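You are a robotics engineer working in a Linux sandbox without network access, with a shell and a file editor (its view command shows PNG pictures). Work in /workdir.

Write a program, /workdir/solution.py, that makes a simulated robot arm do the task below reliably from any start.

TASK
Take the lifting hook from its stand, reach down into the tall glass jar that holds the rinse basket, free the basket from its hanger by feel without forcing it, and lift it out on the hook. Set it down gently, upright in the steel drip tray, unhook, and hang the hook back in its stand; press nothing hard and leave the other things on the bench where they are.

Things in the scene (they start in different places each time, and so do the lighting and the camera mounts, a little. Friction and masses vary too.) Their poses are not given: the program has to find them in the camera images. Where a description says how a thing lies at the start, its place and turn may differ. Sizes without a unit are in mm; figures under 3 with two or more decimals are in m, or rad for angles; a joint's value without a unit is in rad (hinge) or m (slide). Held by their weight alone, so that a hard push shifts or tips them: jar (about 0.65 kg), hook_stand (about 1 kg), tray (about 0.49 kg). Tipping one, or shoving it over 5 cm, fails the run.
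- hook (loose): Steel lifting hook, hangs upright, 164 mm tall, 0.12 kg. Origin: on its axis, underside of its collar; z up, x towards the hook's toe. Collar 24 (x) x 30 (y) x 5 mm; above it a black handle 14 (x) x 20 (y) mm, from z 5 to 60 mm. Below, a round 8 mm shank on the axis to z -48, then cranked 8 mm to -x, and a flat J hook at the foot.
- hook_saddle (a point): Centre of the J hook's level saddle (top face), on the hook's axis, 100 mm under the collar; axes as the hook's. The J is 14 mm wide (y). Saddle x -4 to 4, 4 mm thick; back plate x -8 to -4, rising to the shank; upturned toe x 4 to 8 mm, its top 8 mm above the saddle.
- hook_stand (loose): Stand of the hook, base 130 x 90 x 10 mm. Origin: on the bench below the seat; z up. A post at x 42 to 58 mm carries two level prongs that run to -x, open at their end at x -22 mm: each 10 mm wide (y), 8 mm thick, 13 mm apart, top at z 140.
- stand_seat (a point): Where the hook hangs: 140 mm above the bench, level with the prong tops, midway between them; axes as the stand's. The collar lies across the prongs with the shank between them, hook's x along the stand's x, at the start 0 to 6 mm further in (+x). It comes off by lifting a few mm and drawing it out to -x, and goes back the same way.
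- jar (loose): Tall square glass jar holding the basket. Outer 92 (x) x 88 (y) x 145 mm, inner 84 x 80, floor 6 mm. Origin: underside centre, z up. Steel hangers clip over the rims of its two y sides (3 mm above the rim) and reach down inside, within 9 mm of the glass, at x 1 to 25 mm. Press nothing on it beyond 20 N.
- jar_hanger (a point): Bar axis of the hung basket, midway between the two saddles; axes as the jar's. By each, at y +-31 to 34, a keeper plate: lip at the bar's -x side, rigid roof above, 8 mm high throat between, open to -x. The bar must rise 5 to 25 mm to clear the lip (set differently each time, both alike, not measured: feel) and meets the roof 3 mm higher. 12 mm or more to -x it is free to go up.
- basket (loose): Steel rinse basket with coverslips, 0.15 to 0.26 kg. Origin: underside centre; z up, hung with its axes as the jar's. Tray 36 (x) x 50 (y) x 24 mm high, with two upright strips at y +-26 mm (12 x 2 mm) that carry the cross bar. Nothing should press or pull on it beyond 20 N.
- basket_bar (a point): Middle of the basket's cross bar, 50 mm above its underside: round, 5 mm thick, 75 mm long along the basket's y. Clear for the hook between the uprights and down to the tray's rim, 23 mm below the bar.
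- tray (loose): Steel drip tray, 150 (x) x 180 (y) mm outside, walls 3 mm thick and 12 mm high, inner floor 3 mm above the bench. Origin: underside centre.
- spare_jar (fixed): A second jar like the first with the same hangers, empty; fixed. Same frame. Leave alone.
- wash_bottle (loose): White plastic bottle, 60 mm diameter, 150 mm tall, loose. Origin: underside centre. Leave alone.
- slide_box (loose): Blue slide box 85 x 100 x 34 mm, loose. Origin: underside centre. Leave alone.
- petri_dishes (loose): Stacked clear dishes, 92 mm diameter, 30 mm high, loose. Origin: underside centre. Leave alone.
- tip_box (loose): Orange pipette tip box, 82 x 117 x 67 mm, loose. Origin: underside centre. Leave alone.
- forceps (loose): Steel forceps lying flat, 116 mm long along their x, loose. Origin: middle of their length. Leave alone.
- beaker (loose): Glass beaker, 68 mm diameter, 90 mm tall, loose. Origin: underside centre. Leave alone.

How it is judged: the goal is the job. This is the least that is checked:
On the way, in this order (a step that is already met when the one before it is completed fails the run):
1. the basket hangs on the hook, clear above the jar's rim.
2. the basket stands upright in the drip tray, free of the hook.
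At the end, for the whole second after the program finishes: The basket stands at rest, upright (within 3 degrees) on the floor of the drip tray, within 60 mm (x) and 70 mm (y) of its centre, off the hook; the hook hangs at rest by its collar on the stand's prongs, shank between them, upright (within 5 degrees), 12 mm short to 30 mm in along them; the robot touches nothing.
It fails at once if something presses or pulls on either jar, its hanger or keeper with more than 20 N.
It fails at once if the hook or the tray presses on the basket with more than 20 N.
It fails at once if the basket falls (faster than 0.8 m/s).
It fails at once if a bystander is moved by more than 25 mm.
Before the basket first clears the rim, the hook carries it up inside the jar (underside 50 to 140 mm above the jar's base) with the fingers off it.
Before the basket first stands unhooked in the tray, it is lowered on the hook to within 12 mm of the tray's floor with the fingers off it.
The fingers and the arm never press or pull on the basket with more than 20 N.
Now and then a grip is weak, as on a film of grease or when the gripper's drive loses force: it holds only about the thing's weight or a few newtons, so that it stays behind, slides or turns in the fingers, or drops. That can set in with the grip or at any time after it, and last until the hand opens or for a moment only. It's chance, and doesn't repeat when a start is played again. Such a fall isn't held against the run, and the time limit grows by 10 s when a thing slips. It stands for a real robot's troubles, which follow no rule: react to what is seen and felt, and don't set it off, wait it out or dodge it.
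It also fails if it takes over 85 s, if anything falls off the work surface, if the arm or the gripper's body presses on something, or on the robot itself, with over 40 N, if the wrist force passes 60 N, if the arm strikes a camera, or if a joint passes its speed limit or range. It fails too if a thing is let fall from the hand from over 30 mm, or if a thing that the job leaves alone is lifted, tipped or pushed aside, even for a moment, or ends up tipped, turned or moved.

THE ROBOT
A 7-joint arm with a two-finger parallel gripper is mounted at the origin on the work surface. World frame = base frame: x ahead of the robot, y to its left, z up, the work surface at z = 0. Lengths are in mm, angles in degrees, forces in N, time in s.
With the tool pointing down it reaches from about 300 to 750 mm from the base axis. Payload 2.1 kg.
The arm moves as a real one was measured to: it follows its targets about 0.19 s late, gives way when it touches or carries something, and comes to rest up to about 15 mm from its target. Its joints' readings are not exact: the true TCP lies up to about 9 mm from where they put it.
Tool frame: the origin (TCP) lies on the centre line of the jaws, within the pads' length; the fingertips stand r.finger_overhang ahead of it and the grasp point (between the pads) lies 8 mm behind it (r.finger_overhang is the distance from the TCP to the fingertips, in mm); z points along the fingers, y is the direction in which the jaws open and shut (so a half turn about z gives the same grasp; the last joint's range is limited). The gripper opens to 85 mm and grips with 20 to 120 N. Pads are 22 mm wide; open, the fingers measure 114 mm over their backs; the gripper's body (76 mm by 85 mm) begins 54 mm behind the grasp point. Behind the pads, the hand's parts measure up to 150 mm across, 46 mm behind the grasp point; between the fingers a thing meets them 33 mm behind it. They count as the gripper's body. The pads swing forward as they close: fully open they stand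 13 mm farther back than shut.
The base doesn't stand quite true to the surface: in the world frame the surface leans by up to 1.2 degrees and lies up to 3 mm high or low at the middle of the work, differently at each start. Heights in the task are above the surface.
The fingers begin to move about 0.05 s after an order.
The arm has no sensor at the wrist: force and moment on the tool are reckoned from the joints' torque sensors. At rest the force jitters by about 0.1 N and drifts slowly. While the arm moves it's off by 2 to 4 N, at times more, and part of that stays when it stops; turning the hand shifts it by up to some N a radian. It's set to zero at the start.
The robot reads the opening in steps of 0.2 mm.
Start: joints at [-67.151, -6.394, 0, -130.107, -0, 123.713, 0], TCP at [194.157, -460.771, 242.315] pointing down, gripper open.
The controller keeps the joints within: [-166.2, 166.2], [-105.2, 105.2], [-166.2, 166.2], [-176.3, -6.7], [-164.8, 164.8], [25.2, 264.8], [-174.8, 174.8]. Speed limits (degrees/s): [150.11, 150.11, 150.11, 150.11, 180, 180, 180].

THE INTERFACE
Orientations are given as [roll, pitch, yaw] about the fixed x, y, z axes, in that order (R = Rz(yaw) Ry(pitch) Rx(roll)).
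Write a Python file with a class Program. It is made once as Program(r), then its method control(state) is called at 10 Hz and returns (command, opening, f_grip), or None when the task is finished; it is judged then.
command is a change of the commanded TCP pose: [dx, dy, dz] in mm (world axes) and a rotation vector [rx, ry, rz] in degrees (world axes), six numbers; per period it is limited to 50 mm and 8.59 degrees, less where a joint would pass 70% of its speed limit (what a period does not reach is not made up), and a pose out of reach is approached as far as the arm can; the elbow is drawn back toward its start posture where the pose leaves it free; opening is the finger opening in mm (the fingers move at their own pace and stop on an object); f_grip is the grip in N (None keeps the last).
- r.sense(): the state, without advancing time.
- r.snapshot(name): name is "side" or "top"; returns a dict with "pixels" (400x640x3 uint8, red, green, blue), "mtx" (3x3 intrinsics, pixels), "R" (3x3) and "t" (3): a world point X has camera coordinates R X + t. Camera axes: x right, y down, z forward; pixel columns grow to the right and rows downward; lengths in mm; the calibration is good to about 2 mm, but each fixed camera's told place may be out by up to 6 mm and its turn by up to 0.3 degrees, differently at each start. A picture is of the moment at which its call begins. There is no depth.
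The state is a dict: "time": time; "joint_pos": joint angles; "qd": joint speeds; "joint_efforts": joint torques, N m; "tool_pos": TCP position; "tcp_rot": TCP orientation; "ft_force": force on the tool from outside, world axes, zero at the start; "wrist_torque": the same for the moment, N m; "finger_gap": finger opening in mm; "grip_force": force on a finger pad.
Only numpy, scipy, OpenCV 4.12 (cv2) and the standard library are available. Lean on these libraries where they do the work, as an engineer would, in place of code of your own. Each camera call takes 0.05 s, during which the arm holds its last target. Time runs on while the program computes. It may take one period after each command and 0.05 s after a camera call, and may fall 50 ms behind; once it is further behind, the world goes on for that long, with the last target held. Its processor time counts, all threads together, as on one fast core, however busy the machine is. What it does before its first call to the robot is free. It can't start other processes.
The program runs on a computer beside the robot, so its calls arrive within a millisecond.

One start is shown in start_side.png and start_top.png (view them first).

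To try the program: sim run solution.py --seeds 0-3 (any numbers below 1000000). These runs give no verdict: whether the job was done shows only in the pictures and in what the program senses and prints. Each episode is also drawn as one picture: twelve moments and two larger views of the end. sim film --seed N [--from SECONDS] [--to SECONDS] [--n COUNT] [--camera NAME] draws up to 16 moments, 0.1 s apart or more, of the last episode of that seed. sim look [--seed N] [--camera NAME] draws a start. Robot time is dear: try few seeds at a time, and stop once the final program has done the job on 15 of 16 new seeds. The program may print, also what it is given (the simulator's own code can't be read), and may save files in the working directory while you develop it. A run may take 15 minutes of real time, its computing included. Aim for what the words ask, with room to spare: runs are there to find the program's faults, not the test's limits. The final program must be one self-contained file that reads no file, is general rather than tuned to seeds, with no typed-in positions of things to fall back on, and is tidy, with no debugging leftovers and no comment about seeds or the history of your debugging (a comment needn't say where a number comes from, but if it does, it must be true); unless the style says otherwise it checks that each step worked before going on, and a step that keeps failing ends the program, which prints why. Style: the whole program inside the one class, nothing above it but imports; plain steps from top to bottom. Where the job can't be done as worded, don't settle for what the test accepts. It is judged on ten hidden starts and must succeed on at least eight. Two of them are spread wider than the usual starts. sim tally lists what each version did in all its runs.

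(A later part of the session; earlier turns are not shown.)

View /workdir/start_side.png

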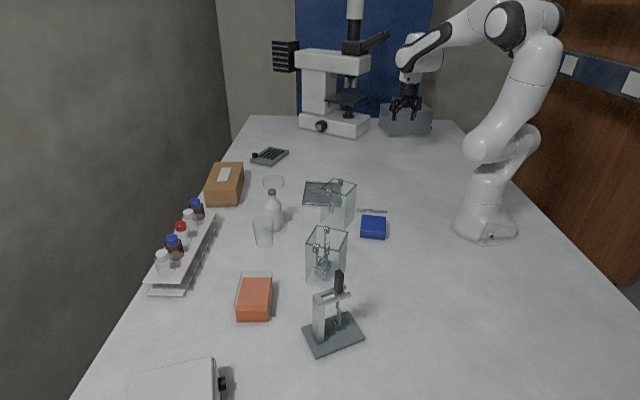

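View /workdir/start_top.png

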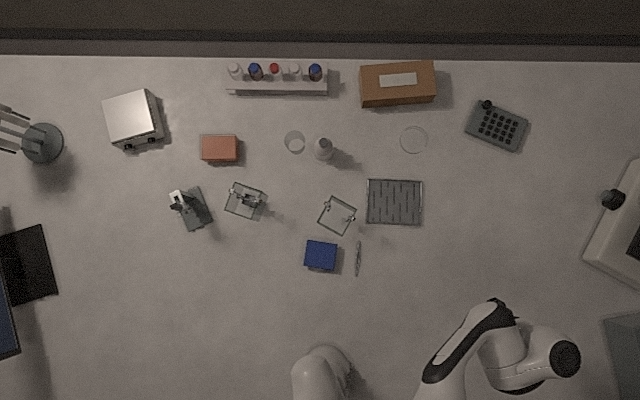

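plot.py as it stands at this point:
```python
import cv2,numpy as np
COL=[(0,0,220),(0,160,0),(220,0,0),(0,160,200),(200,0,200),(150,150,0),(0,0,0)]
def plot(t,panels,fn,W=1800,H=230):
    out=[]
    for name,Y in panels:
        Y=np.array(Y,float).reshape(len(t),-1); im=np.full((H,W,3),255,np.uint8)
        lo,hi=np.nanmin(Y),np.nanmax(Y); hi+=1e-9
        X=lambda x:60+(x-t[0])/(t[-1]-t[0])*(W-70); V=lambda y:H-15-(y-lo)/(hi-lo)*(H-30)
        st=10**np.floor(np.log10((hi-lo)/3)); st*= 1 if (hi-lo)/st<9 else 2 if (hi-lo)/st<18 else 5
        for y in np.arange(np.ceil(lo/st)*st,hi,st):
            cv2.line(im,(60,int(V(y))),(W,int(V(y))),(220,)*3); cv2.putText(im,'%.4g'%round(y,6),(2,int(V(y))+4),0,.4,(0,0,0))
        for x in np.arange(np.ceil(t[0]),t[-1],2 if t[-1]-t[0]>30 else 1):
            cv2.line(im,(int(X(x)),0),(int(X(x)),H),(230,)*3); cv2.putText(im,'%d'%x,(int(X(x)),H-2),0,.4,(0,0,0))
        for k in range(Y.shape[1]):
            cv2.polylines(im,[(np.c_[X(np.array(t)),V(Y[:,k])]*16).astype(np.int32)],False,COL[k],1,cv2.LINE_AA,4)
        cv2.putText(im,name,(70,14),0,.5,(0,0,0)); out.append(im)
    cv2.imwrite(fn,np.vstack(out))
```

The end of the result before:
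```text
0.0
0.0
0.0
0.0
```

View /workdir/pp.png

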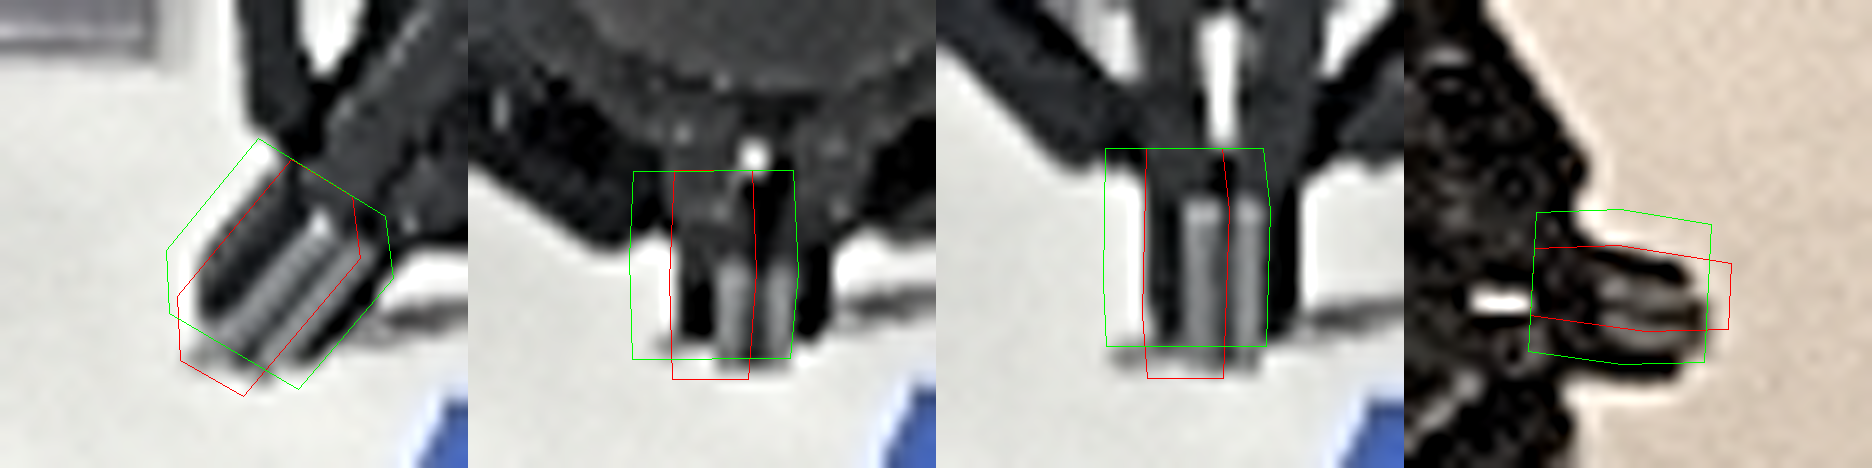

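```bash
cd /workdir; cat > solution.py <<'E'
import cv2
import numpy as np
from scipy import ndimage, optimize
from scipy.spatial.transform import Rotation


class Program:
    """Lifts the rinse basket out of its jar on the hook and sets it in the drip tray."""

    UP = np.array([0., 0., 1.])

    # The arm: link (a, d, alpha), stiffness of its controller, joint friction in N m.
    LINKS = ((0, 333, 0), (0, 0, -90), (0, 316, 90), (82.5, 0, 90), (-82.5, 384, -90), (0, 0, 90), (88, 107, 90))
    JOINT_STIFFNESS = np.array([40., 30, 50, 25, 35, 25, 10])
    FLANGE_STIFFNESS = np.array([400., 400, 400, 15, 15, 15])
    JOINT_FRICTION = np.array([0.97, 1.11, 0.82, 0.73, 0.73, 0.7, 0.29])
    DELAY_WEIGHTS = (0.05, 0.1, 0.3, 0.5, 0.05)

    GRIP_HEIGHT = 25.5
    SADDLE_DROP = 100.
    BAR_X, BAR_Z = 9., 80.
    GRIP = 80.

    def __init__(self, r):
        self.r = r
        self.state = r.sense()
        self.opening = 0.
        self.saddle = np.array([0, 0, self.GRIP_HEIGHT + self.SADDLE_DROP])
        self.pos, self.rot = self.measured()
        self.sent = (self.state["tool_pos"], self.rot)
        self.history = [(self.pos, self.rot)] * len(self.DELAY_WEIGHTS)
        self.friction_side = np.zeros(7)
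        self.trim = np.zeros(6)
        self.lag = np.zeros(3)
        self.steps = self.job()

    def control(self, state):
        self.state = state
        try:
            command = next(self.steps, None)
        except RuntimeError as reason:
            print(f"Stopped at {state['time']:.1f} s: {reason}")
            return None
        return None if command is None else (command, self.opening, self.GRIP)

    def note(self, *a):
        pass

    # ------------------------------------------------------------------ the job

    def job(self):
        self.survey()
        yield from self.calibrate()
        yield from self.take_hook()
        yield from self.feel_for_bar()
        yield from self.free_basket()
        yield from self.set_basket_down()
        yield from self.hang_hook()

    def survey(self):
        self.top, self.side = self.look("top", 4), self.look("side", 2)
        self.tray = self.find_tray()
        self.jar, spare = self.find_jars()
        self.stand = self.find_stand([self.tray, self.jar, spare])
        self.handle_pixels = self.find_handle()
        self.note('survey', self.tray, self.jar, self.stand)

    def calibrate(self):
        spot = self.clear_spot()
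        sight = spot - self.top["eye"]
        tilt = np.clip(39 - np.degrees(np.arctan2(sight[1], -sight[2])), 10, 29)
        rot = Rotation.from_euler("x", -tilt, degrees=True) * self.hand(0)
        yield from self.move([*(spot + rot.apply(self.saddle))[:2], 190], rot, 450, via=[450, -100, 200])
        yield from self.move(spot + rot.apply(self.saddle), rot, 150)
        yield from self.wait(0.3)
        jar_pixel = self.project(self.top, self.place(self.jar, [0, 0, 145]))
        tray_pixel = self.project(self.top, self.place(self.tray, [0, 0, 10]))
        for view in (self.top, self.side):
            self.align_camera(view)
        collar = self.triangulate(self.handle_pixels) - 32.5 * self.UP
        self.bench = collar[2] - 140
        self.seat = collar - self.SADDLE_DROP * self.UP
        self.jar[:2] = self.on_level(self.top, jar_pixel, self.bench + 145)[:2]
        self.tray[:2] = self.on_level(self.top, tray_pixel, self.bench + 10)[:2]
        self.note('calibrated', collar, self.jar, self.tray)

    def take_hook(self):
        rot, out = self.hand(self.stand[2]), -self.axes(self.stand)[0]
        self.opening = 45.
        yield from self.move(self.seat + 60 * self.UP, rot, 200)
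        yield from self.move(self.seat, rot, 70)
        yield from self.wait(0.4)
        self.opening = 0.
        yield from self.wait(0.9)
        self.note('gripped', self.state['finger_gap'], self.state['grip_force'], self.measured()[0] - self.seat)
        if abs(self.state["finger_gap"] - 14) > 3:
            raise RuntimeError("the fingers did not close on the hook's handle")
        self.seat = self.measured()[0]
        yield from self.move(self.seat + 14 * self.UP, rot, 30)
        yield from self.move(self.pos + 48 * out, rot, 50)
        yield from self.move([*self.pos[:2], self.bench + 185], rot, 200)
        self.note('hook out')

    def feel_for_bar(self):
        ex, ey = self.axes(self.jar)
        rot = self.hand(self.jar[2])
        origin = np.array([*self.jar[:2], self.bench])
        yield from self.move(origin - 18 * ex + 180 * self.UP, rot, 300)
        self.note('over jar')
        yield from self.move(origin - 18 * ex + 12 * ey + 104 * self.UP, rot, 90)
        yield from self.wait(0.3)
        wall = yield from self.touch(ey, 35, 10, "the jar's wall")
        origin += ((wall - origin) @ ey - 33) * ey
        self.note('wall', origin[:2] - self.jar[:2])
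        yield from self.move(self.pos - 33 * ey, rot, 60)
        yield from self.move(origin + self.BAR_X * ex + 102 * self.UP, rot, 60)
        top = yield from self.touch(-self.UP, 32, 12, "the top of the bar")
        bar = origin + self.BAR_X * ex
        bar[2] = top[2] - 6.5
        self.note('bar top', bar[2] - self.bench)
        yield from self.move(self.pos + 5 * self.UP, rot, 40)
        yield from self.move(self.pos - 23 * ex, rot, 60)
        yield from self.move(bar - 23 * ex - 16 * self.UP, rot, 60)
        back = yield from self.touch(ex, 36, 10, "the side of the bar")
        self.bar = bar + ((back - bar) @ ex - 1.5) * ex
        self.note('bar side', (self.bar - origin) @ ex)

    def free_basket(self):
        ex, _ = self.axes(self.jar)
        rest = self.bar - 2.5 * self.UP
        yield from self.move(rest - 6 * self.UP, self.rot, 25)
        roof = yield from self.touch(self.UP, 48, 10, "the keeper's roof", beyond=rest + 5 * self.UP)
        self.note('roof', roof[2] - rest[2], self.trim[:3] * 1000)
        yield from self.move([*rest[:2], roof[2] - 0.7], self.rot, 20)
        yield from self.move(self.pos - 23 * ex, self.rot, 16)
        self.note('pulled')
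        yield from self.move([*self.pos[:2], self.bar[2] + 140], self.rot, 60)
        self.note('lifted')

    def set_basket_down(self):
        ex, _ = self.axes(self.jar)
        floor = self.bar[2] - self.BAR_Z + 3
        yield from self.move([*self.tray[:2], self.pos[2]], self.rot, 150)
        yield from self.move([*self.tray[:2], floor + 47.5 + 14], self.rot, 110)
        self.note('over tray')
        rim = yield from self.touch(-self.UP, 55, 14, "the basket's rim", beyond=self.pos - 24 * self.UP)
        self.note('rim', rim[2] - floor)
        yield from self.move(rim + 5.5 * self.UP, self.rot, 20)
        yield from self.move(self.pos - 25 * ex, self.rot, 35)
        self.note('unhooked')
        yield from self.move([*self.pos[:2], self.bench + 185], self.rot, 170)

    def hang_hook(self):
        rot, inward = self.hand(self.stand[2]), self.axes(self.stand)[0]
        entry = self.seat - 48 * inward + 16 * self.UP
        yield from self.move([*entry[:2], self.pos[2]], rot, 400)
        yield from self.move(entry, rot, 160)
        yield from self.wait(0.3)
        yield from self.move(entry + 51 * inward, rot, 40)
        down = yield from self.touch(-self.UP, 30, 12, "the prongs")
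        self.note('seated', down - self.seat)
        self.opening = 45.
        yield from self.wait(0.7)
        yield from self.move(self.pos + 80 * self.UP, rot, 100)

    # ------------------------------------------------------------------ moving and feeling

    def measured(self):
        rot = Rotation.from_euler("xyz", self.state["tcp_rot"], degrees=True)
        return self.state["tool_pos"] + rot.apply(self.saddle), rot

    @staticmethod
    def hand(yaw):
        return Rotation.from_euler("xyz", [180, 0, (yaw + 90) % 180 - 180], degrees=True)

    @staticmethod
    def twist(to, start):
        return np.r_[(to[0] - start[0]) / 1000, (to[1] * start[1].inv()).as_rotvec()]

    def jacobians(self, point):
        frame, axes, origins = np.eye(4), [], []
        for (a, d, alpha), q in zip(self.LINKS, np.radians(self.state["joint_pos"])):
            c, s, ca, sa = np.cos(q), np.sin(q), np.cos(np.radians(alpha)), np.sin(np.radians(alpha))
            frame = frame @ [[c, -s, 0, a], [s * ca, c * ca, -sa, -sa * d], [s * sa, c * sa, ca, ca * d], [0, 0, 0, 1]]
            axes.append(frame[:3, 2])
            origins.append(frame[:3, 3])
        return [np.vstack([np.cross(axes, p - np.array(origins)).T / 1000, np.transpose(axes)])
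                for p in (point, frame[:3, 3])]

    def step(self, pos, rot, soft=None):
        now = self.measured()
        jac, flange = self.jacobians(now[0])
        stiffness = np.diag(self.JOINT_STIFFNESS) + flange.T @ (self.FLANGE_STIFFNESS[:, None] * flange)
        error = sum(w * self.twist(past, now) for w, past in zip(self.DELAY_WEIGHTS, self.history))
        self.lag = error[:3] * 1000
        if soft is not None:
            error[:3] -= soft * (error[:3] @ soft)
        motion = self.twist((pos, rot), (self.pos, self.rot))

        inverse = np.linalg.pinv(jac)
        lever = np.linalg.norm(jac[:3], axis=0) * 1000 + 100
        elbow_drift = -0.075 * np.radians(self.state["joint_pos"][2]) * (np.eye(7) - inverse @ jac)[2]
        behind = inverse @ error * lever
        nudge = np.clip(0.3 * (behind - np.clip(behind, -0.15, 0.15)), -0.15, 0.15)
        wanted = (inverse @ motion + elbow_drift) * lever + nudge
        self.friction_side = np.clip(self.friction_side + wanted / 0.15, -1, 1)
        self.trim += 0.12 * error / (1 + (np.linalg.norm(motion[:3]) / 0.006) ** 2)

        offset = jac @ np.linalg.solve(stiffness, self.JOINT_FRICTION * self.friction_side) + self.trim
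        aim = Rotation.from_rotvec(offset[3:]) * rot
        target = (pos + offset[:3] * 1000 - aim.apply(self.saddle), aim)
        command = self.twist(target, self.sent)
        self.sent, self.pos, self.rot = target, pos, rot
        self.history = self.history[1:] + [(pos, rot)]
        yield np.r_[command[:3] * 1000, np.degrees(command[3:])]

    def wait(self, seconds):
        for _ in range(round(seconds * 10)):
            yield from self.step(self.pos, self.rot)

    def move(self, goal, rot, speed, via=None):
        start, start_rot, goal = self.pos, self.rot, np.array(goal, float)
        via = (start + goal) / 2 if via is None else np.array(via, float)
        turn = (rot * start_rot.inv()).as_rotvec()
        length = np.linalg.norm(via - start) + np.linalg.norm(goal - via)
        count = int(np.ceil(10 * max(length / speed, np.linalg.norm(turn) / 0.6, 0.3)))
        for a in np.arange(1, count + 1) / count:
            a = a * a * (3 - 2 * a)
            point = (1 - a) ** 2 * start + 2 * a * (1 - a) * via + a * a * goal
            yield from self.step(point, Rotation.from_rotvec(a * turn) * start_rot)

    def touch(self, direction, reach, speed, what, beyond=None):
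        stride = speed / 10
        places, lags = [], []
        for _ in range(int(reach / stride)):
            yield from self.step(self.pos + stride * direction, self.rot, soft=direction)
            places.append(self.measured()[0])
            lags.append(self.lag @ direction)
            if len(places) < 6 or (beyond is not None and (places[-1] - beyond) @ direction < 0):
                continue
            if (places[-1] - places[-3]) @ direction < 0.6 * stride:
                self.trim[:3] += direction * lags[-3] / 1000
                self.pos = self.pos + direction * ((places[-1] - self.pos) @ direction)
                self.history = [(self.pos, self.rot)] * len(self.history)
                return places[-1]
        raise RuntimeError(f"did not feel {what}")

    # ------------------------------------------------------------------ seeing

    def look(self, name, count):
        shots = [self.r.snapshot(name) for _ in range(count)]
        view = {key: np.array(shots[0][key], float) for key in ("mtx", "R", "t")}
        view["name"] = name
        view["eye"] = -view["R"].T @ view["t"]
        view["log"] = np.log(np.mean([shot["pixels"] for shot in shots], axis=0, dtype=np.float32) + 10)
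        view["grey"] = view["log"].mean(axis=2)
        view["value"] = view["log"].max(axis=2)
        return view

    @staticmethod
    def project(view, points):
        rays = (np.asarray(points) @ view["R"].T + view["t"]) @ view["mtx"].T
        return rays[..., :2] / rays[..., 2:]

    @staticmethod
    def sample(image, pixels):
        return ndimage.map_coordinates(image, [pixels[..., 1], pixels[..., 0]], order=1, mode="nearest")

    @staticmethod
    def on_level(view, pixel, height):
        ray = view["R"].T @ np.linalg.solve(view["mtx"], [*pixel, 1])
        eye = -view["R"].T @ view["t"]
        return eye + ray * (height - eye[2]) / ray[2]

    def triangulate(self, pixels):
        views = (self.top, self.side)
        return optimize.least_squares(
            lambda p: np.concatenate([self.project(view, p) - pixel for view, pixel in zip(views, pixels)]),
            self.on_level(self.top, pixels[0], 170)).x

    @staticmethod
    def axes(pose):
        c, s = np.cos(np.radians(pose[2])), np.sin(np.radians(pose[2]))
        return np.array([c, s, 0]), np.array([-s, c, 0])

    def place(self, pose, points):
        return np.asarray(points, float) @ np.array([*self.axes(pose), self.UP]) + [pose[0], pose[1], 0]

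    @staticmethod
    def box(xs, ys, zs):
        return np.array([(x, y, z) for x in xs for y in ys for z in zs], float)

    @staticmethod
    def rectangle(xs, ys, z):
        corners = np.array([(xs[0], ys[0], z), (xs[1], ys[0], z), (xs[1], ys[1], z), (xs[0], ys[1], z)], float)
        return np.stack([corners, np.roll(corners, -1, axis=0)], axis=1)

    @staticmethod
    def along(lines, count=None):
        """Points on image lines, and the normal at each."""
        points, normals = [], []
        for a, b in lines:
            length = np.linalg.norm(b - a)
            n = count or max(1, round(length))
            points.append(a + (np.arange(n)[:, None] + 0.5) / n * (b - a))
            normals.append(np.tile([(b - a)[1] / length, -(b - a)[0] / length], (n, 1)))
        return np.vstack(points), np.vstack(normals)

    def silhouette(self, view, corners, hidden=()):
        pixels = self.project(view, corners)
        hull = cv2.convexHull(np.float32(pixels), returnPoints=False).ravel()
        return self.along([pixels[[a, b]] for a, b in zip(hull, np.roll(hull, -1))
                           if not (a in hidden and b in hidden)])

    def contrast(self, image, edges, shift, dark):
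        points, normals = edges
        points = points + np.asarray(shift)[..., None, :]
        step = np.tanh((self.sample(image, points + 0.8 * normals) - self.sample(image, points - 0.8 * normals)) / 0.7)
        return (step if dark else np.abs(step)).mean(axis=-1)

    @staticmethod
    def best_shift(score, reach):
        best = np.zeros(2)
        for span, pitch in ((reach, 0.75), (0.8, 0.1)):
            ticks = np.arange(-span, span + pitch / 2, pitch)
            shifts = best + np.dstack(np.meshgrid(ticks, ticks)).reshape(-1, 2)
            scores = score(shifts)
            best = shifts[scores.argmax()]
        return best, scores.max()

    @staticmethod
    def climb(score, start):
        simplex = np.vstack([start, start + 1.5 * np.eye(len(start))])
        return optimize.minimize(lambda p: -score(p), start, method="Nelder-Mead",
                                 options=dict(initial_simplex=simplex, xatol=0.1, fatol=1)).x

    def find_rectangles(self, image, size, height, count, lines=False):
        cell, n, found = 4., 330, []
        for yaw in range(-90, 90, 5):
            ex, ey = self.axes((0, 0, yaw))
            plane = np.c_[ey * cell, ex * cell, np.array([450, 0, height]) - (ex + ey) * cell * n / 2]
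            warp = self.top["mtx"] @ (self.top["R"] @ plane + np.c_[np.zeros((3, 2)), self.top["t"]])
            flat = cv2.warpPerspective(image, warp, (n, n), flags=cv2.INTER_LINEAR | cv2.WARP_INVERSE_MAP,
                                       borderMode=cv2.BORDER_REPLICATE)
            sides = []
            for axis in (0, 1):
                edge = flat if lines else np.minimum(np.abs(cv2.Sobel(flat, -1, axis, 1 - axis)) / 0.7, 1)
                span = int(size[1 - axis] / cell) // 2 * 2 + 1
                edge = cv2.blur(edge, (1, span) if axis else (span, 1))
                sides += [np.roll(edge, sign * round(size[axis] / 2 / cell), axis) for sign in (-1, 1)]
            score = (sum(sides) + 2 * np.minimum.reduce(sides)) / 6
            rows, cols = np.nonzero((score == cv2.dilate(score, np.ones((7, 7)))) & (score > 0.2))
            centres = np.c_[cols, rows, np.ones(len(rows))] @ plane.T
            found += [(s, x, y, yaw) for s, (x, y, _) in zip(score[rows, cols], centres)
                      if x > 210 and np.hypot(x, y) < 830]
        poses = []
        for _, *pose in sorted(found, reverse=True):
            if len(poses) < count and all(np.hypot(*(other - pose)[:2]) > 0.6 * max(size) for other in poses):
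                poses.append(np.array(pose, float))
        return poses

    def find_tray(self):
        poses = self.find_rectangles(self.top["grey"], (150, 180), 8, 1)
        if not poses:
            raise RuntimeError("cannot see the drip tray")
        return poses[0]

    def find_jars(self):
        log, kernel = self.top["log"], np.ones((5, 5))
        green = cv2.GaussianBlur(log[..., 1] - (log[..., 0] + log[..., 2]) / 2, (0, 0), 0.6)
        green = cv2.morphologyEx(green, cv2.MORPH_TOPHAT, kernel)
        dark = cv2.morphologyEx(self.top["grey"], cv2.MORPH_BLACKHAT, kernel)
        rims = cv2.GaussianBlur(np.minimum(np.sqrt(green * dark) / 0.07, 1), (0, 0), 0.7)
        poses = self.find_rectangles(rims, (88, 84), 145, 2, lines=True)
        if len(poses) < 2:
            raise RuntimeError("cannot see both jars")

        def mean(image, pose, points):
            return self.sample(image, self.project(self.top, self.place(pose, points))).mean()

        sides = self.rectangle((-44, 44), (-42, 42), 145)
        rim = np.linspace(sides[:, 0], sides[:, 1], 24)
        clips = self.box((12, 15, 18, 21), (-42, 42), [145])
        knobs = self.box((13, 15, 17), (-49, 49), [145])
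        basket = self.box(range(-4, 26, 3), range(-16, 17, 4), [75])
        jars = []
        for pose in poses:
            turned = [self.climb(lambda p: mean(rims, p, rim), pose)]
            turned += [turned[0] + [0, 0, yaw] for yaw in (90, 180, 270)]
            pose = max(turned, key=lambda p: mean(dark, p, knobs) + mean(dark, p, basket) - 20 * mean(green, p, clips))
            pose[2] = (pose[2] + 180) % 360 - 180
            jars.append(self.climb(lambda p: mean(rims, p, rim), pose))
        return sorted(jars, key=lambda pose: -mean(dark, pose, basket))

    def find_stand(self, others):
        base = self.rectangle((-55, 75), (-45, 45), 10)
        post = np.array([[(x, y, 15), (x, y, 135)] for x in (42, 58) for y in (-16.5, 16.5)])
        handle = self.box((-4, 10), (-10, 10), (145, 200))

        def lines(view, pose, model, count=None):
            return self.along(self.project(view, self.place(pose, model)), count)

        candidates = []
        for centre in self.find_rectangles(self.top["grey"], (130, 90), 10, 8):
            if any(np.hypot(*(centre - other)[:2]) < 70 for other in others):
                continue
            for yaw in (centre[2], centre[2] - np.copysign(180, centre[2])):
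                pose = np.r_[centre[:2] - 10 * self.axes((0, 0, yaw))[0][:2], yaw]
                frame = lines(self.side, pose, np.vstack([base, post]), 10)
                outline = self.silhouette(self.side, self.place(pose, handle))
                shift, score = self.best_shift(lambda s: self.contrast(self.side["grey"], frame, s, False)
                                               + self.contrast(self.side["value"], outline, s, True), 9)
                candidates.append((score, pose, shift))
        self.note('stand scores', np.sort([c[0] for c in candidates])[::-1][:3])
        if not candidates:
            raise RuntimeError("cannot see the hook's stand")
        _, pose, shift = max(candidates, key=lambda candidate: candidate[0])
        fit = self.climb(lambda p: self.contrast(self.top["grey"], lines(self.top, p[:3], base, 30), (0, 0), False)
                         + self.contrast(self.side["grey"], lines(self.side, p[:3], base, 30), p[3:], False),
                         np.r_[pose, shift])
        return fit[:3]

    def find_handle(self):
        handle = self.place(self.stand, self.box((-4, 10), (-10, 10), (145, 200)))
        prongs = self.place(self.stand, [[(x0, y, 140), (x1, y, 140)] for y, x0, x1 in (
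            (-16.5, -22, 58), (16.5, -22, 58), (-6.5, 16, 42), (6.5, 16, 42))])
        pixels = []
        for view, reach, weight in ((self.top, 3, 1), (self.side, 10, 0.3)):
            outline, edges = self.silhouette(view, handle), self.along(self.project(view, prongs))
            shift, score = self.best_shift(lambda s: self.contrast(view["value"], outline, s, True)
                                           + weight * self.contrast(view["grey"], edges, s, False), reach)
            self.note('handle', view['name'], shift, score)
            self.draw(view, np.vstack([outline[0], edges[0]]) + shift)
            pixels.append(self.project(view, handle.mean(axis=0)) + shift)
        return pixels

    def draw(self, *a):
        pass

    def clear_spot(self):
        spots = self.box(self.stand[0] + np.arange(-100, 61, 10), self.stand[1] + np.arange(-60, 121, 10), (245, 260))
        cost = np.linalg.norm(spots[:, :2] - self.stand[:2], axis=1) / 400 + np.maximum(260 - spots[:, 1], 0) / 50
        cost += np.maximum(np.hypot(spots[:, 0], spots[:, 1] + 100) - 720, 0) / 50
        for view in (self.top, self.side):
            roughness = cv2.morphologyEx(cv2.GaussianBlur(view["grey"], (0, 0), 1), cv2.MORPH_GRADIENT, np.ones((25, 25)))
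            cost += self.sample(roughness, self.project(view, spots))
        return spots[cost.argmin()]

    def align_camera(self, view):
        state = self.r.sense()
        picture = self.look(view["name"], 1)
        rot = Rotation.from_euler("xyz", state["tcp_rot"], degrees=True)
        tips = np.vstack([self.box((-11, 11), (-14.5, 14.5), [-10]), self.box((-7, 7), (-14.5, 14.5), [5]),
                          self.box((-11, 11), (-7, 7), [self.r.finger_overhang])])
        outline = self.silhouette(view, state["tool_pos"] + rot.apply(tips), hidden=range(4))
        shift, score = self.best_shift(lambda s: self.contrast(picture["value"], outline, s, True), 10)
        self.note('fingers', view['name'], shift, score)
        self.draw(picture, outline[0] + shift)
        depth = (view["R"] @ state["tool_pos"] + view["t"])[2]
        view["t"][:2] += shift * depth / view["mtx"][0, 0]
E
cat > t5.py <<'E'
import pickle,glob,time,sys
import numpy as np,cv2
from solution import Program
np.set_printoptions(precision=2,suppress=True,linewidth=200); cv2.setNumThreads(1)
crops=[]
class R:
    finger_overhang=11
    def __init__(s,d): s.d=d; s.i=0
    def sense(s): return s.d['state']
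    def snapshot(s,n): s.i+=1; return s.d[n][s.i%4]
class P(Program):
    def note(s,*a): print(*[round(x,2) if isinstance(x,float) else x for x in a],end=' | ')
    def draw(s,v,pts):
        u,w=pts.mean(0).astype(int);im=cv2.resize((np.exp(v['log'])-10)[w-21:w+21,u-21:u+21,::-1]*1.4,None,fx=6,fy=6,interpolation=cv2.INTER_CUBIC).clip(0,255).astype(np.uint8)
        for p in (pts-[u-21,w-21]+.5)*6-.5: cv2.circle(im,(round(p[0]),round(p[1])),1,(0,0,255),-1)
        crops.append(im)
for f in sorted(glob.glob('data/g_*')):
    p=P(R(pickle.load(open(f,'rb'))));t=time.time();p.survey();print(p.triangulate(p.handle_pixels)-p.place(p.stand,[3,0,172.5]),round(time.time()-t,2))
cv2.imwrite('p0.png',np.vstack([np.hstack(crops[i:i+8]) for i in range(0,48,8)]))
E
OMP_NUM_THREADS=1 python3 t5.py
```

View /workdir/p0.png

```text
stand scores [0.87 0.75 0.37] | handle top [ 2.05 -1.4 ] 0.77014303 | handle side [-4.3  -3.05] 0.70326865 | survey [ 365.22 -224.24    5.  ] [ 658.59 -106.55   20.67] [478.77 385.54  14.34] | [ 7.3  -7.16  2.83] 0.8
stand scores [0.85 0.78 0.36] | handle top [ 0.85 -0.75] 1.0208617 | handle side [ 1.45 -1.5 ] 0.7048126 | survey [ 505.68 -360.45   30.  ] [491.47  95.6  -22.25] [404.   250.98  17.24] | [-1.1  -2.63  3.23] 0.81
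stand scores [0.78 0.73 0.28] | handle top [1.9 1.6] 1.2451465 | handle side [ 1.8  -2.15] 0.72039515 | survey [ 498. -296.    0.] [551.37  46.28 -18.69] [474.51 459.48  21.29] | [-4.39 -5.97  0.33] 0.88
stand scores [0.82 0.74 0.24] | handle top [0.55 2.9 ] 1.0873067 | handle side [3.8  2.45] 0.72601926 | survey [ 542. -360.    0.] [613.3  -53.73   3.52] [411.21 412.99  32.84] | [-8.6   0.25 -6.96] 0.83
stand scores [0.7  0.62 0.37] | handle top [-0.45 -1.4 ] 0.88312423 | handle side [-2.1  0.6] 0.5930331 | survey [ 398. -220.    0.] [567.27 208.7  -20.  ] [380.73 245.96  12.58] | [ 4.96  1.46 -0.92] 0.73
stand scores [0.71 0.66 0.34] | handle top [ 1.8  -0.35] 1.1605575 | handle side [-0.45 -3.6 ] 0.6826477 | survey [ 469.02 -253.56  -15.  ] [593.51 -70.83 -10.54] [410.47 350.34  33.03] | [ 0.61 -6.72  5.45] 0.91
stand scores [0.92 0.69 0.31] | handle top [-0.45 -0.75] 0.53503054 | handle side [-2.2   0.95] 0.6551993 | survey [ 483.41 -259.05  -20.  ] [567.52 130.83  -5.77] [560.21 319.72  40.13] | [ 4.11  1.83 -1.8 ] 0.77
stand scores [0.74 0.66 0.49] | handle top [ 0.2  -0.55] 0.9846889 | handle side [-2.2 -1. ] 0.63008213 | survey [ 406. -400.    0.] [683.46 -60.93 -12.36] [497.42 299.13  30.24] | [ 3.71 -1.21  2.15] 0.68
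stand scores [0.61 0.54 0.27] | handle top [-0.95 -3.  ] 0.74488354 | handle side [ 0.3 -1.3] 0.47805947 | survey [ 340.87 -283.57   -5.  ] [487.   107.68  13.27] [420.36 279.68  30.36] | [3.85 2.4  6.53] 0.67
stand scores [0.8  0.75 0.2 ] | handle top [-2.7  -0.85] 1.0078788 | handle side [0.3 4.8] 0.6986811 | survey [ 453.88 -230.86   15.  ] [531.23  -5.09  12.21] [453.89 198.43  17.41] | [ 0.96  9.6  -9.4 ] 0.45
stand scores [0.48 0.45 0.33] | handle top [-0.4  -2.35] 0.73291624 | handle side [-1.65  1.05] 0.40366477 | survey [ 574.49 -399.69  -10.  ] [637.43 100.54 -16.13] [448.32 302.36  11.75] | [ 5.43  2.15 -1.81] 0.68
stand scores [0.78 0.68 0.18] | handle top [-0.3  0.2] 0.8294933 | handle side [-5.1   1.45] 0.68035954 | survey [ 434.58 -397.56  -15.  ] [471.32  20.94 -21.47] [560.72 214.85  38.1 ] | [ 7.81  1.32 -4.92] 0.64
stand scores [0.89 0.79 0.29] | handle top [-1.8  1.4] 1.0586263 | handle side [1.45 1.55] 0.81530386 | survey [ 432.36 -222.44   10.  ] [ 669.   -118.67  -15.58] [498.44 343.9   15.66] | [-3.68  5.16 -0.69] 0.55
stand scores [0.73 0.66 0.35] | handle top [ 1.3 -0.4] 1.1473212 | handle side [ 2.   -3.15] 0.65285605 | survey [ 568.28 -399.41  -25.  ] [441.52 -90.69 -10.98] [494.29 310.63  38.59] | [-2.47 -5.18  6.32] 0.41
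stand scores [0.88 0.77 0.27] | handle top [-0.3 -0.1] 0.9597527 | handle side [-2.15  0.4 ] 0.7675425 | survey [ 539.09 -351.68  -20.  ] [ 548.16 -103.12   17.31] [490.99 224.11  44.66] | [ 3.29  0.84 -1.03] 0.51
stand scores [0.69 0.63 0.28] | handle top [-0.55 -0.45] 0.8388711 | handle side [0.4 0.3] 0.5741766 | survey [ 412.04 -330.43  -10.  ] [524.01  99.6  -21.01] [379.08 360.15  26.91] | [0.14 1.67 0.68] 0.4
stand scores [0.95 0.79 0.22] | handle top [-0.45  0.1 ] 0.82260704 | handle side [-2.95  1.55] 0.83734876 | survey [ 488.4  -436.95   15.  ] [ 504.56 -213.7    -7.  ] [550.14 430.48  21.45] | [ 4.29  1.98 -2.59] 0.41
stand scores [0.88 0.77 0.51] | handle top [-0.1 -0. ] 0.8057443 | handle side [-1.55 -4.2 ] 0.7200294 | survey [ 396.31 -292.43   -5.  ] [501.37  54.57  -5.97] [497.73 307.8    5.54] | [ 1.87 -2.66 10.74] 0.41
stand scores [0.91 0.83 0.31] | handle top [ 0.2  -0.35] 0.7789049 | handle side [-1.75 -2.9 ] 0.7962996 | survey [ 506. -368.    0.] [ 478.9  -187.59  -20.18] [568.9  254.14  32.55] | [ 2.51 -2.25  7.41] 0.43
stand scores [0.93 0.76 0.35] | handle top [-0.    0.95] 0.8929961 | handle side [1.45 1.65] 0.8093252 | survey [ 455.37 -269.02  -10.  ] [ 634.65 -119.24  -19.44] [483.88 385.49  30.35] | [-3.    1.21 -4.1 ] 0.44
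stand scores [0.93 0.86 0.27] | handle top [-0.55  1.5 ] 0.75361335 | handle side [-0.55  2.2 ] 0.78594023 | survey [ 450. -356.    0.] [ 503.98 -131.02    0.22] [466.5  253.57  18.86] | [-0.87  2.19 -5.64] 0.41
stand scores [0.89 0.76 0.31] | handle top [-0.45 -0.85] 0.7370214 | handle side [2.55 0.3 ] 0.7337865 | survey [ 475.35 -295.51   15.  ] [514.72 111.33 -18.92] [489.94 349.06  44.18] | [-2.54  1.5   0.78] 0.41
stand scores [0.56 0.5  0.23] | handle top [-0.4   0.25] 0.9734212 | handle side [0.4 1.7] 0.45826313 | survey [ 371.84 -334.93   20.  ] [576.17 -79.09   6.58] [482.46 301.73  19.78] | [-0.75  2.1  -3.69] 0.41
stand scores [0.89 0.75 0.18] | handle top [-0.95  1.4 ] 0.8449368 | handle side [2.55 2.3 ] 0.72756296 | survey [ 544.89 -276.87   15.  ] [560.32  79.5  -18.24] [557.6  335.5   31.48] | [-5.16  3.68 -4.11] 0.43
```

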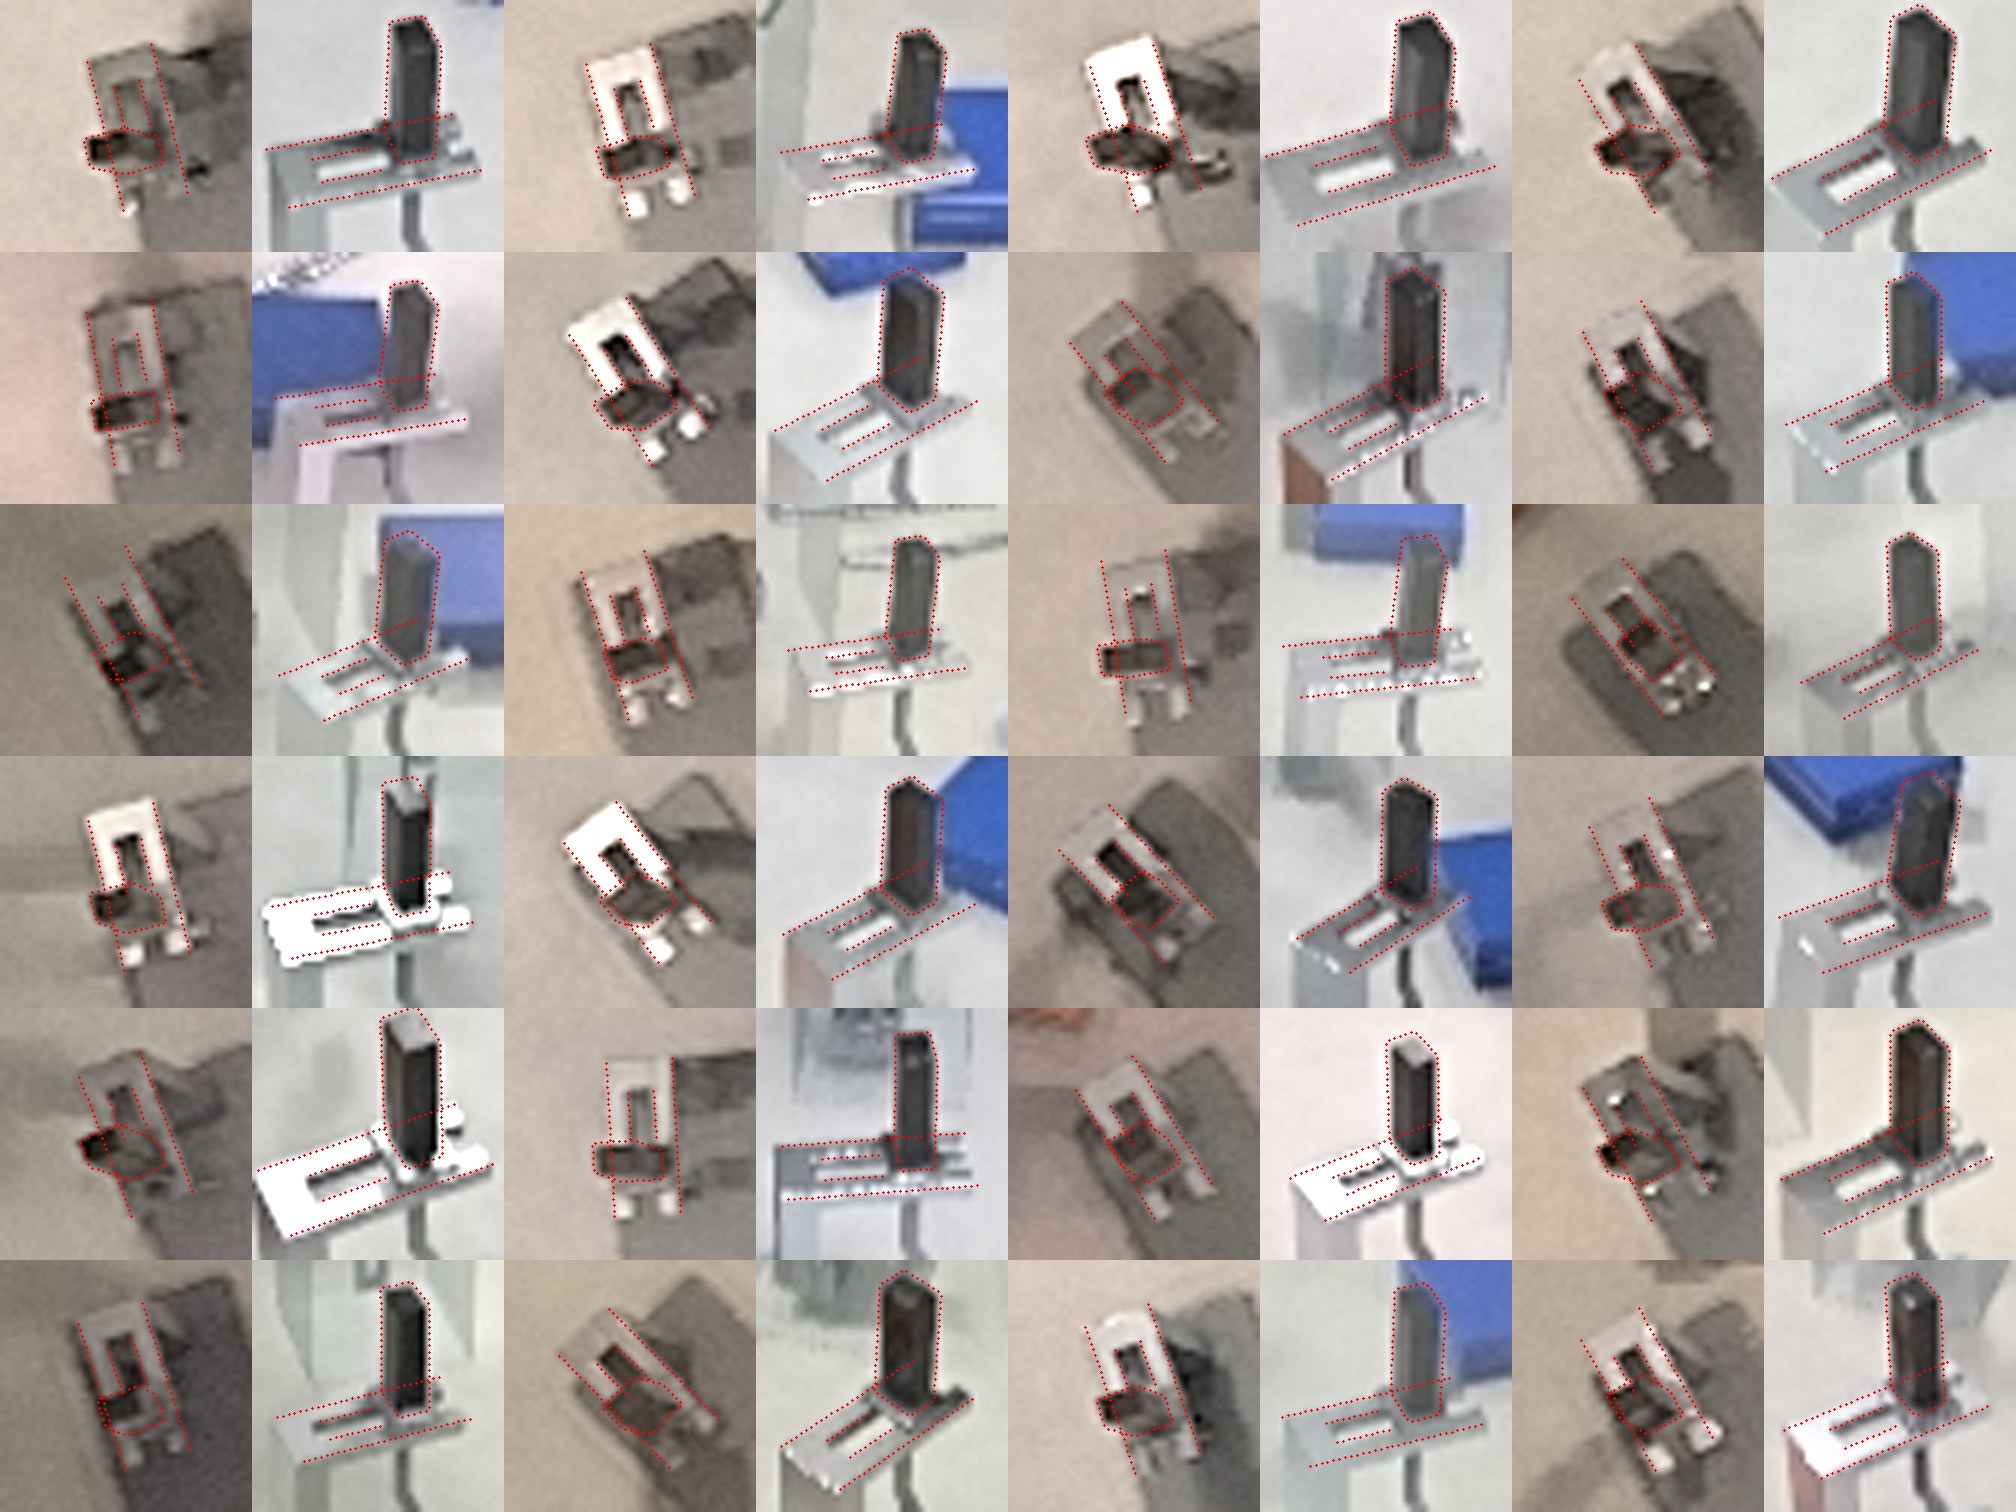

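```bash
cd /workdir; python3 - <<'E'
s=open('solution.py').read()
a=s.index("    def find_stand("); b=s.index("    def draw(")
s=s[:a]+'''    def find_stand(self, others):
        base = self.rectangle((-55, 75), (-45, 45), 10)

        def base_fit(view, pose, shift):
            edges = self.along(self.project(view, self.place(pose, base)), 24)
            return self.contrast(view["grey"], edges, shift, False)

        candidates = []
        for centre in self.find_rectangles(self.top["grey"], (130, 90), 10, 8):
            if any(np.hypot(*(centre - other)[:2]) < 70 for other in others):
                continue
            for yaw in (centre[2], centre[2] - np.copysign(180, centre[2])):
                pose = np.r_[centre[:2] - 10 * self.axes((0, 0, yaw))[0][:2], yaw]
                candidates.append((self.find_handle(pose)[1], pose))
        self.note('stand scores', np.sort([c[0] for c in candidates])[::-1][:3])
        score, pose = max(candidates, key=lambda candidate: candidate[0], default=(0, None))
        if score < 0.5:
            raise RuntimeError("cannot see the hook on its stand")
        shift, _ = self.best_shift(lambda s: base_fit(self.side, pose, s), 8)
        return self.climb(lambda p: base_fit(self.top, p[:3], (0, 0)) + base_fit(self.side, p[:3], p[3:]),
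                          np.r_[pose, shift])[:3]

    def find_handle(self, stand):
        handle = self.place(stand, self.box((-4, 10), (-10, 10), (145, 200)))
        prongs = self.place(stand, [[(x0, y, 140), (x1, y, 140)] for y, x0, x1 in (
            (-16.5, -22, 58), (16.5, -22, 58), (-6.5, 16, 42), (6.5, 16, 42))])
        pixels, total = [], 0
        for view, reach, weight in ((self.top, 4.5, 1), (self.side, 10, 0.4)):
            outline, edges = self.silhouette(view, handle), self.along(self.project(view, prongs))
            shift, score = self.best_shift(lambda s: self.contrast(view["value"], outline, s, True)
                                           + weight * self.contrast(view["grey"], edges, s, False), reach)
            if stand is getattr(self, 'stand', None): self.draw(view, np.vstack([outline[0], edges[0]]) + shift)
            pixels.append(self.project(view, handle.mean(axis=0)) + shift)
            total += score
        return pixels, total

'''+s[b:]
s=s.replace("self.handle_pixels = self.find_handle()","self.handle_pixels, _ = self.find_handle(self.stand)")
s=s.replace("lambda p: np.concatenate([self.project(view, p) - pixel for view, pixel in zip(views, pixels)]),","lambda p: np.concatenate([self.project(view, p) - pixel for view, pixel in zip(views, pixels)]) * [1, 0.4, 1, 1],")
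open('solution.py','w').write(s)
E
OMP_NUM_THREADS=1 python3 t5.py | cut -c1-32,95-200
cat > devtail.py <<'E'


import pickle, time
_Base = Program
class Program(_Base):
    def __init__(s, r):
        np.set_printoptions(precision=1, suppress=True, linewidth=200)
        s.log = []; s.crops = []; s.notes = []; s.pics = []; s.tag = None
        super().__init__(r)
    def note(s, *a):
        t = s.state['time']; s.notes.append((t, a))
        print('%.1f' % t, *[round(float(x), 2) if isinstance(x, (float, np.floating)) else x for x in a])
    def draw(s, v, pts):
        u, w = pts.mean(0).astype(int); s.crops.append((v['log'][w-21:w+21, u-21:u+21].copy(), pts - [u-21, w-21]))
    def look(s, name, count):
        v = super().look(name, count); s.pics.append((s.state, {k: (x.astype(np.float16) if k == 'log' else x.copy()) for k, x in v.items() if k in ('log', 'mtx', 'R', 't')}, name)); return v
    def control(s, st):
        out = super().control(st)
        s.log.append((st, s.measured()[0], s.lag.copy(), s.trim.copy(), s.pos.copy()))
        if out is None or (st['time'] > 84 and not s.tag):
            s.tag = 'data/r_%d.pkl' % (time.time() * 1000); print(s.tag)
            pickle.dump(dict(log=s.log, crops=s.crops, notes=s.notes, pics=s.pics, jar=getattr(s,'jar',None), side=s.side['t'], bench=getattr(s,'bench',0)), open(s.tag, 'wb'))
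        return out
E
cat > pr.py <<'E'
import sys,pickle,numpy as np,cv2
from plot import plot
d=pickle.load(open(sys.argv[1],'rb'));log=d['log'];t=np.array([l[0]['time'] for l in log]);a,b=(float(x) for x in sys.argv[2:4]) if len(sys.argv)>2 else (0,99);m=(t>=a)&(t<=b)
y=np.radians(d['jar'][2]);R=np.array([[np.cos(y),-np.sin(y),0],[np.sin(y),np.cos(y),0],[0,0,1]])
P=(np.array([l[1] for l in log])-[*d['jar'][:2],d['bench']])@R
g=lambda k:np.array([l[0][k] for l in log])
plot(t[m],[('pos',(P-[0,0,80])[m].clip(-45,45)),('v',(np.diff(P,axis=0,prepend=P[:1])*10).clip(-25,25)[m]),('lag',(np.array([l[2] for l in log])@R).clip(-8,8)[m]),('trim',(np.array([l[3][:3] for l in log])@R*1000)[m]),('F',(g('ft_force')@R)[m]),('grip',np.c_[g('finger_gap'),g('grip_force')][m])],'p0.png')
ims=[]
for L,pts in d['crops']:
    im=cv2.resize((np.exp(L)-10)[...,::-1]*1.4,None,fx=7,fy=7,interpolation=cv2.INTER_CUBIC).clip(0,255).astype(np.uint8)
    for p in (pts+.5)*7-.5: cv2.circle(im,(round(p[0]),round(p[1])),1,(0,0,255),-1)
    ims.append(im)
cv2.imwrite('pp.png',np.hstack(ims))
E
cat solution.py devtail.py > dev.py; sim run dev.py --seeds 0-1
```

```text
stand scores [1.5  1.34 0.39] | 8.94 385.01  13.94] | [ 8.9  -6.25  3.4 ] 0.82
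stand scores [1.7  1.51 0.47] | 2 251.99  18.43] | [-2.28 -4.15  2.38] 0.6
stand scores [1.99 1.36 0.52] | 48  20.88] | [-4.72 -5.76  0.58] 0.64
stand scores [1.81 1.28 0.41] | 31  32.88] | [-9.07 -0.12 -7.02] 0.55
stand scores [1.46 1.38 0.52] | 08  12.99] | [ 5.77  1.3  -0.66] 0.5
stand scores [1.84 1.51 0.45] | 3 349.87  33.06] | [ 0.09 -6.4   5.25] 0.6
stand scores [1.22 1.09 0.39] | 8 319.89  40.32] | [ 4.64  1.66 -1.8 ] 0.68
stand scores [1.63 1.52 0.75] | 84  30.41] | [ 5.04 -0.69  2.5 ] 0.75
stand scores [1.24 1.11 0.42] | 8 279.71  30.27] | [0.9  1.75 5.75] 0.67
stand scores [1.7  1.47 0.33] | 6 198.08  17.66] | [ -0.56   9.86 -10.43] 0.9
stand scores [1.17 1.1  0.4 ] | 1 302.31  11.69] | [ 4.53  2.16 -2.22] 0.71
stand scores [1.51 1.37 0.41] | 1 214.88  38.18] | [12.97  1.59 -3.72] 0.88
stand scores [1.92 1.55 0.52] | 6.73 343.43  15.32] | [-1.85  5.7  -0.67] 0.67
stand scores [1.75 1.46 0.5 ] | 3 310.63  38.62] | [-4.48 -5.33  6.02] 0.8
stand scores [1.76 1.39 0.34] | 1.16 224.25  44.98] | [ 5.12  0.79 -0.5 ] 0.89
stand scores [1.31 1.22 0.46] | 9 359.36  27.  ] | [-0.64  2.12  0.4 ] 0.89
stand scores [1.68 1.5  0.55] | 0.68 430.32  21.17] | [ 5.41  2.39 -2.03] 0.95
stand scores [1.53 1.36 0.72] | 6 313.87   6.02] | [ 4.28 -8.76 11.33] 0.95
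stand scores [1.63 1.36 0.45] | 53.59  32.48] | [ 4.26 -1.54  7.58] 0.93
stand scores [1.74 1.54 0.37] | 3.82 385.76  30.65] | [-3.05  1.02 -3.69] 0.66
stand scores [1.55 1.42 0.44] | 53.27  18.91] | [ 1.11  2.68 -5.06] 0.71
stand scores [1.48 1.3  0.21] | 7 348.88  44.01] | [-4.94  1.56  0.26] 0.67
stand scores [1.45 1.31 0.51] | 5 301.57  19.78] | [-1.19  2.26 -3.9 ] 0.69
stand scores [1.64 1.36 0.48] | 1 335.91  31.45] | [-5.69  3.25 -3.98] 0.93
seed 0: ran (39.14 s, 0.44 s of it while the program computed)
  peaks (forces smoothed over 0.04 s; joint_speed as a share of its limit): {'wrist_N': 6.15, 'joint_speed': 0.48}
  printed:
    0.0 stand scores [1.7 1.5 0.5]
    0.0 survey [ 505.7 -360.4   30. ] [491.6  95.6 -22.2] [403.4 251.6  18.4]
    3.2 fingers top [-3.   0.2] 0.7
    3.2 fingers side [3.2 0.7] 0.64
    3.2 calibrated [409.8 241.5 138.3] [492.2  87.8 -22.2] [ 506.3 -368.8   30. ]
    6.4 gripped 13.04 77.95 [-0.1 -1.3 -0.9]
    8.6 hook out
    9.8 over jar
    13.1 wall [-1.4 -3.5]
    16.8 bar top 68.35
    20.9 bar side 9.47
    25.5 roof 27.79 [26.1 87.7 20.2]
    27.3 pulled
    29.3 lifted
    33.9 over tray
    Stopped at 37.8 s: did not feel the basket's rim
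    data/r_1799220864955.pkl
seed 1: ran (16.8 s, 0.4 s of it while the program computed)
  peaks (forces smoothed over 0.04 s; joint_speed as a share of its limit): {'wrist_N': 13.88, 'joint_speed': 0.66}
  printed:
    0.0 stand scores [1.5 1.3 0.4]
    0.0 survey [ 365.9 -232.2    5. ] [ 658.5 -106.5   20.7] [479.  385.   13.9]
    3.7 fingers top [-5.5  4. ] 0.8
    3.7 fingers side [3.4 1.5] 0.74
    3.7 calibrated [497.8 366.4 136.9] [ 670.2 -122.3   20.7] [ 376.6 -248.3    5. ]
    6.7 gripped 12.21 77.98 [ 2.  -5.4  1. ]
    9.0 hook out
    10.8 over jar
    Stopped at 15.5 s: did not feel the jar's wall
    data/r_1799220840808.pkl
seed 0 drawn, picture: /workdir/pics/film_32_0.png
seed 1 drawn, picture: /workdir/pics/film_32_1.png
2 run
```

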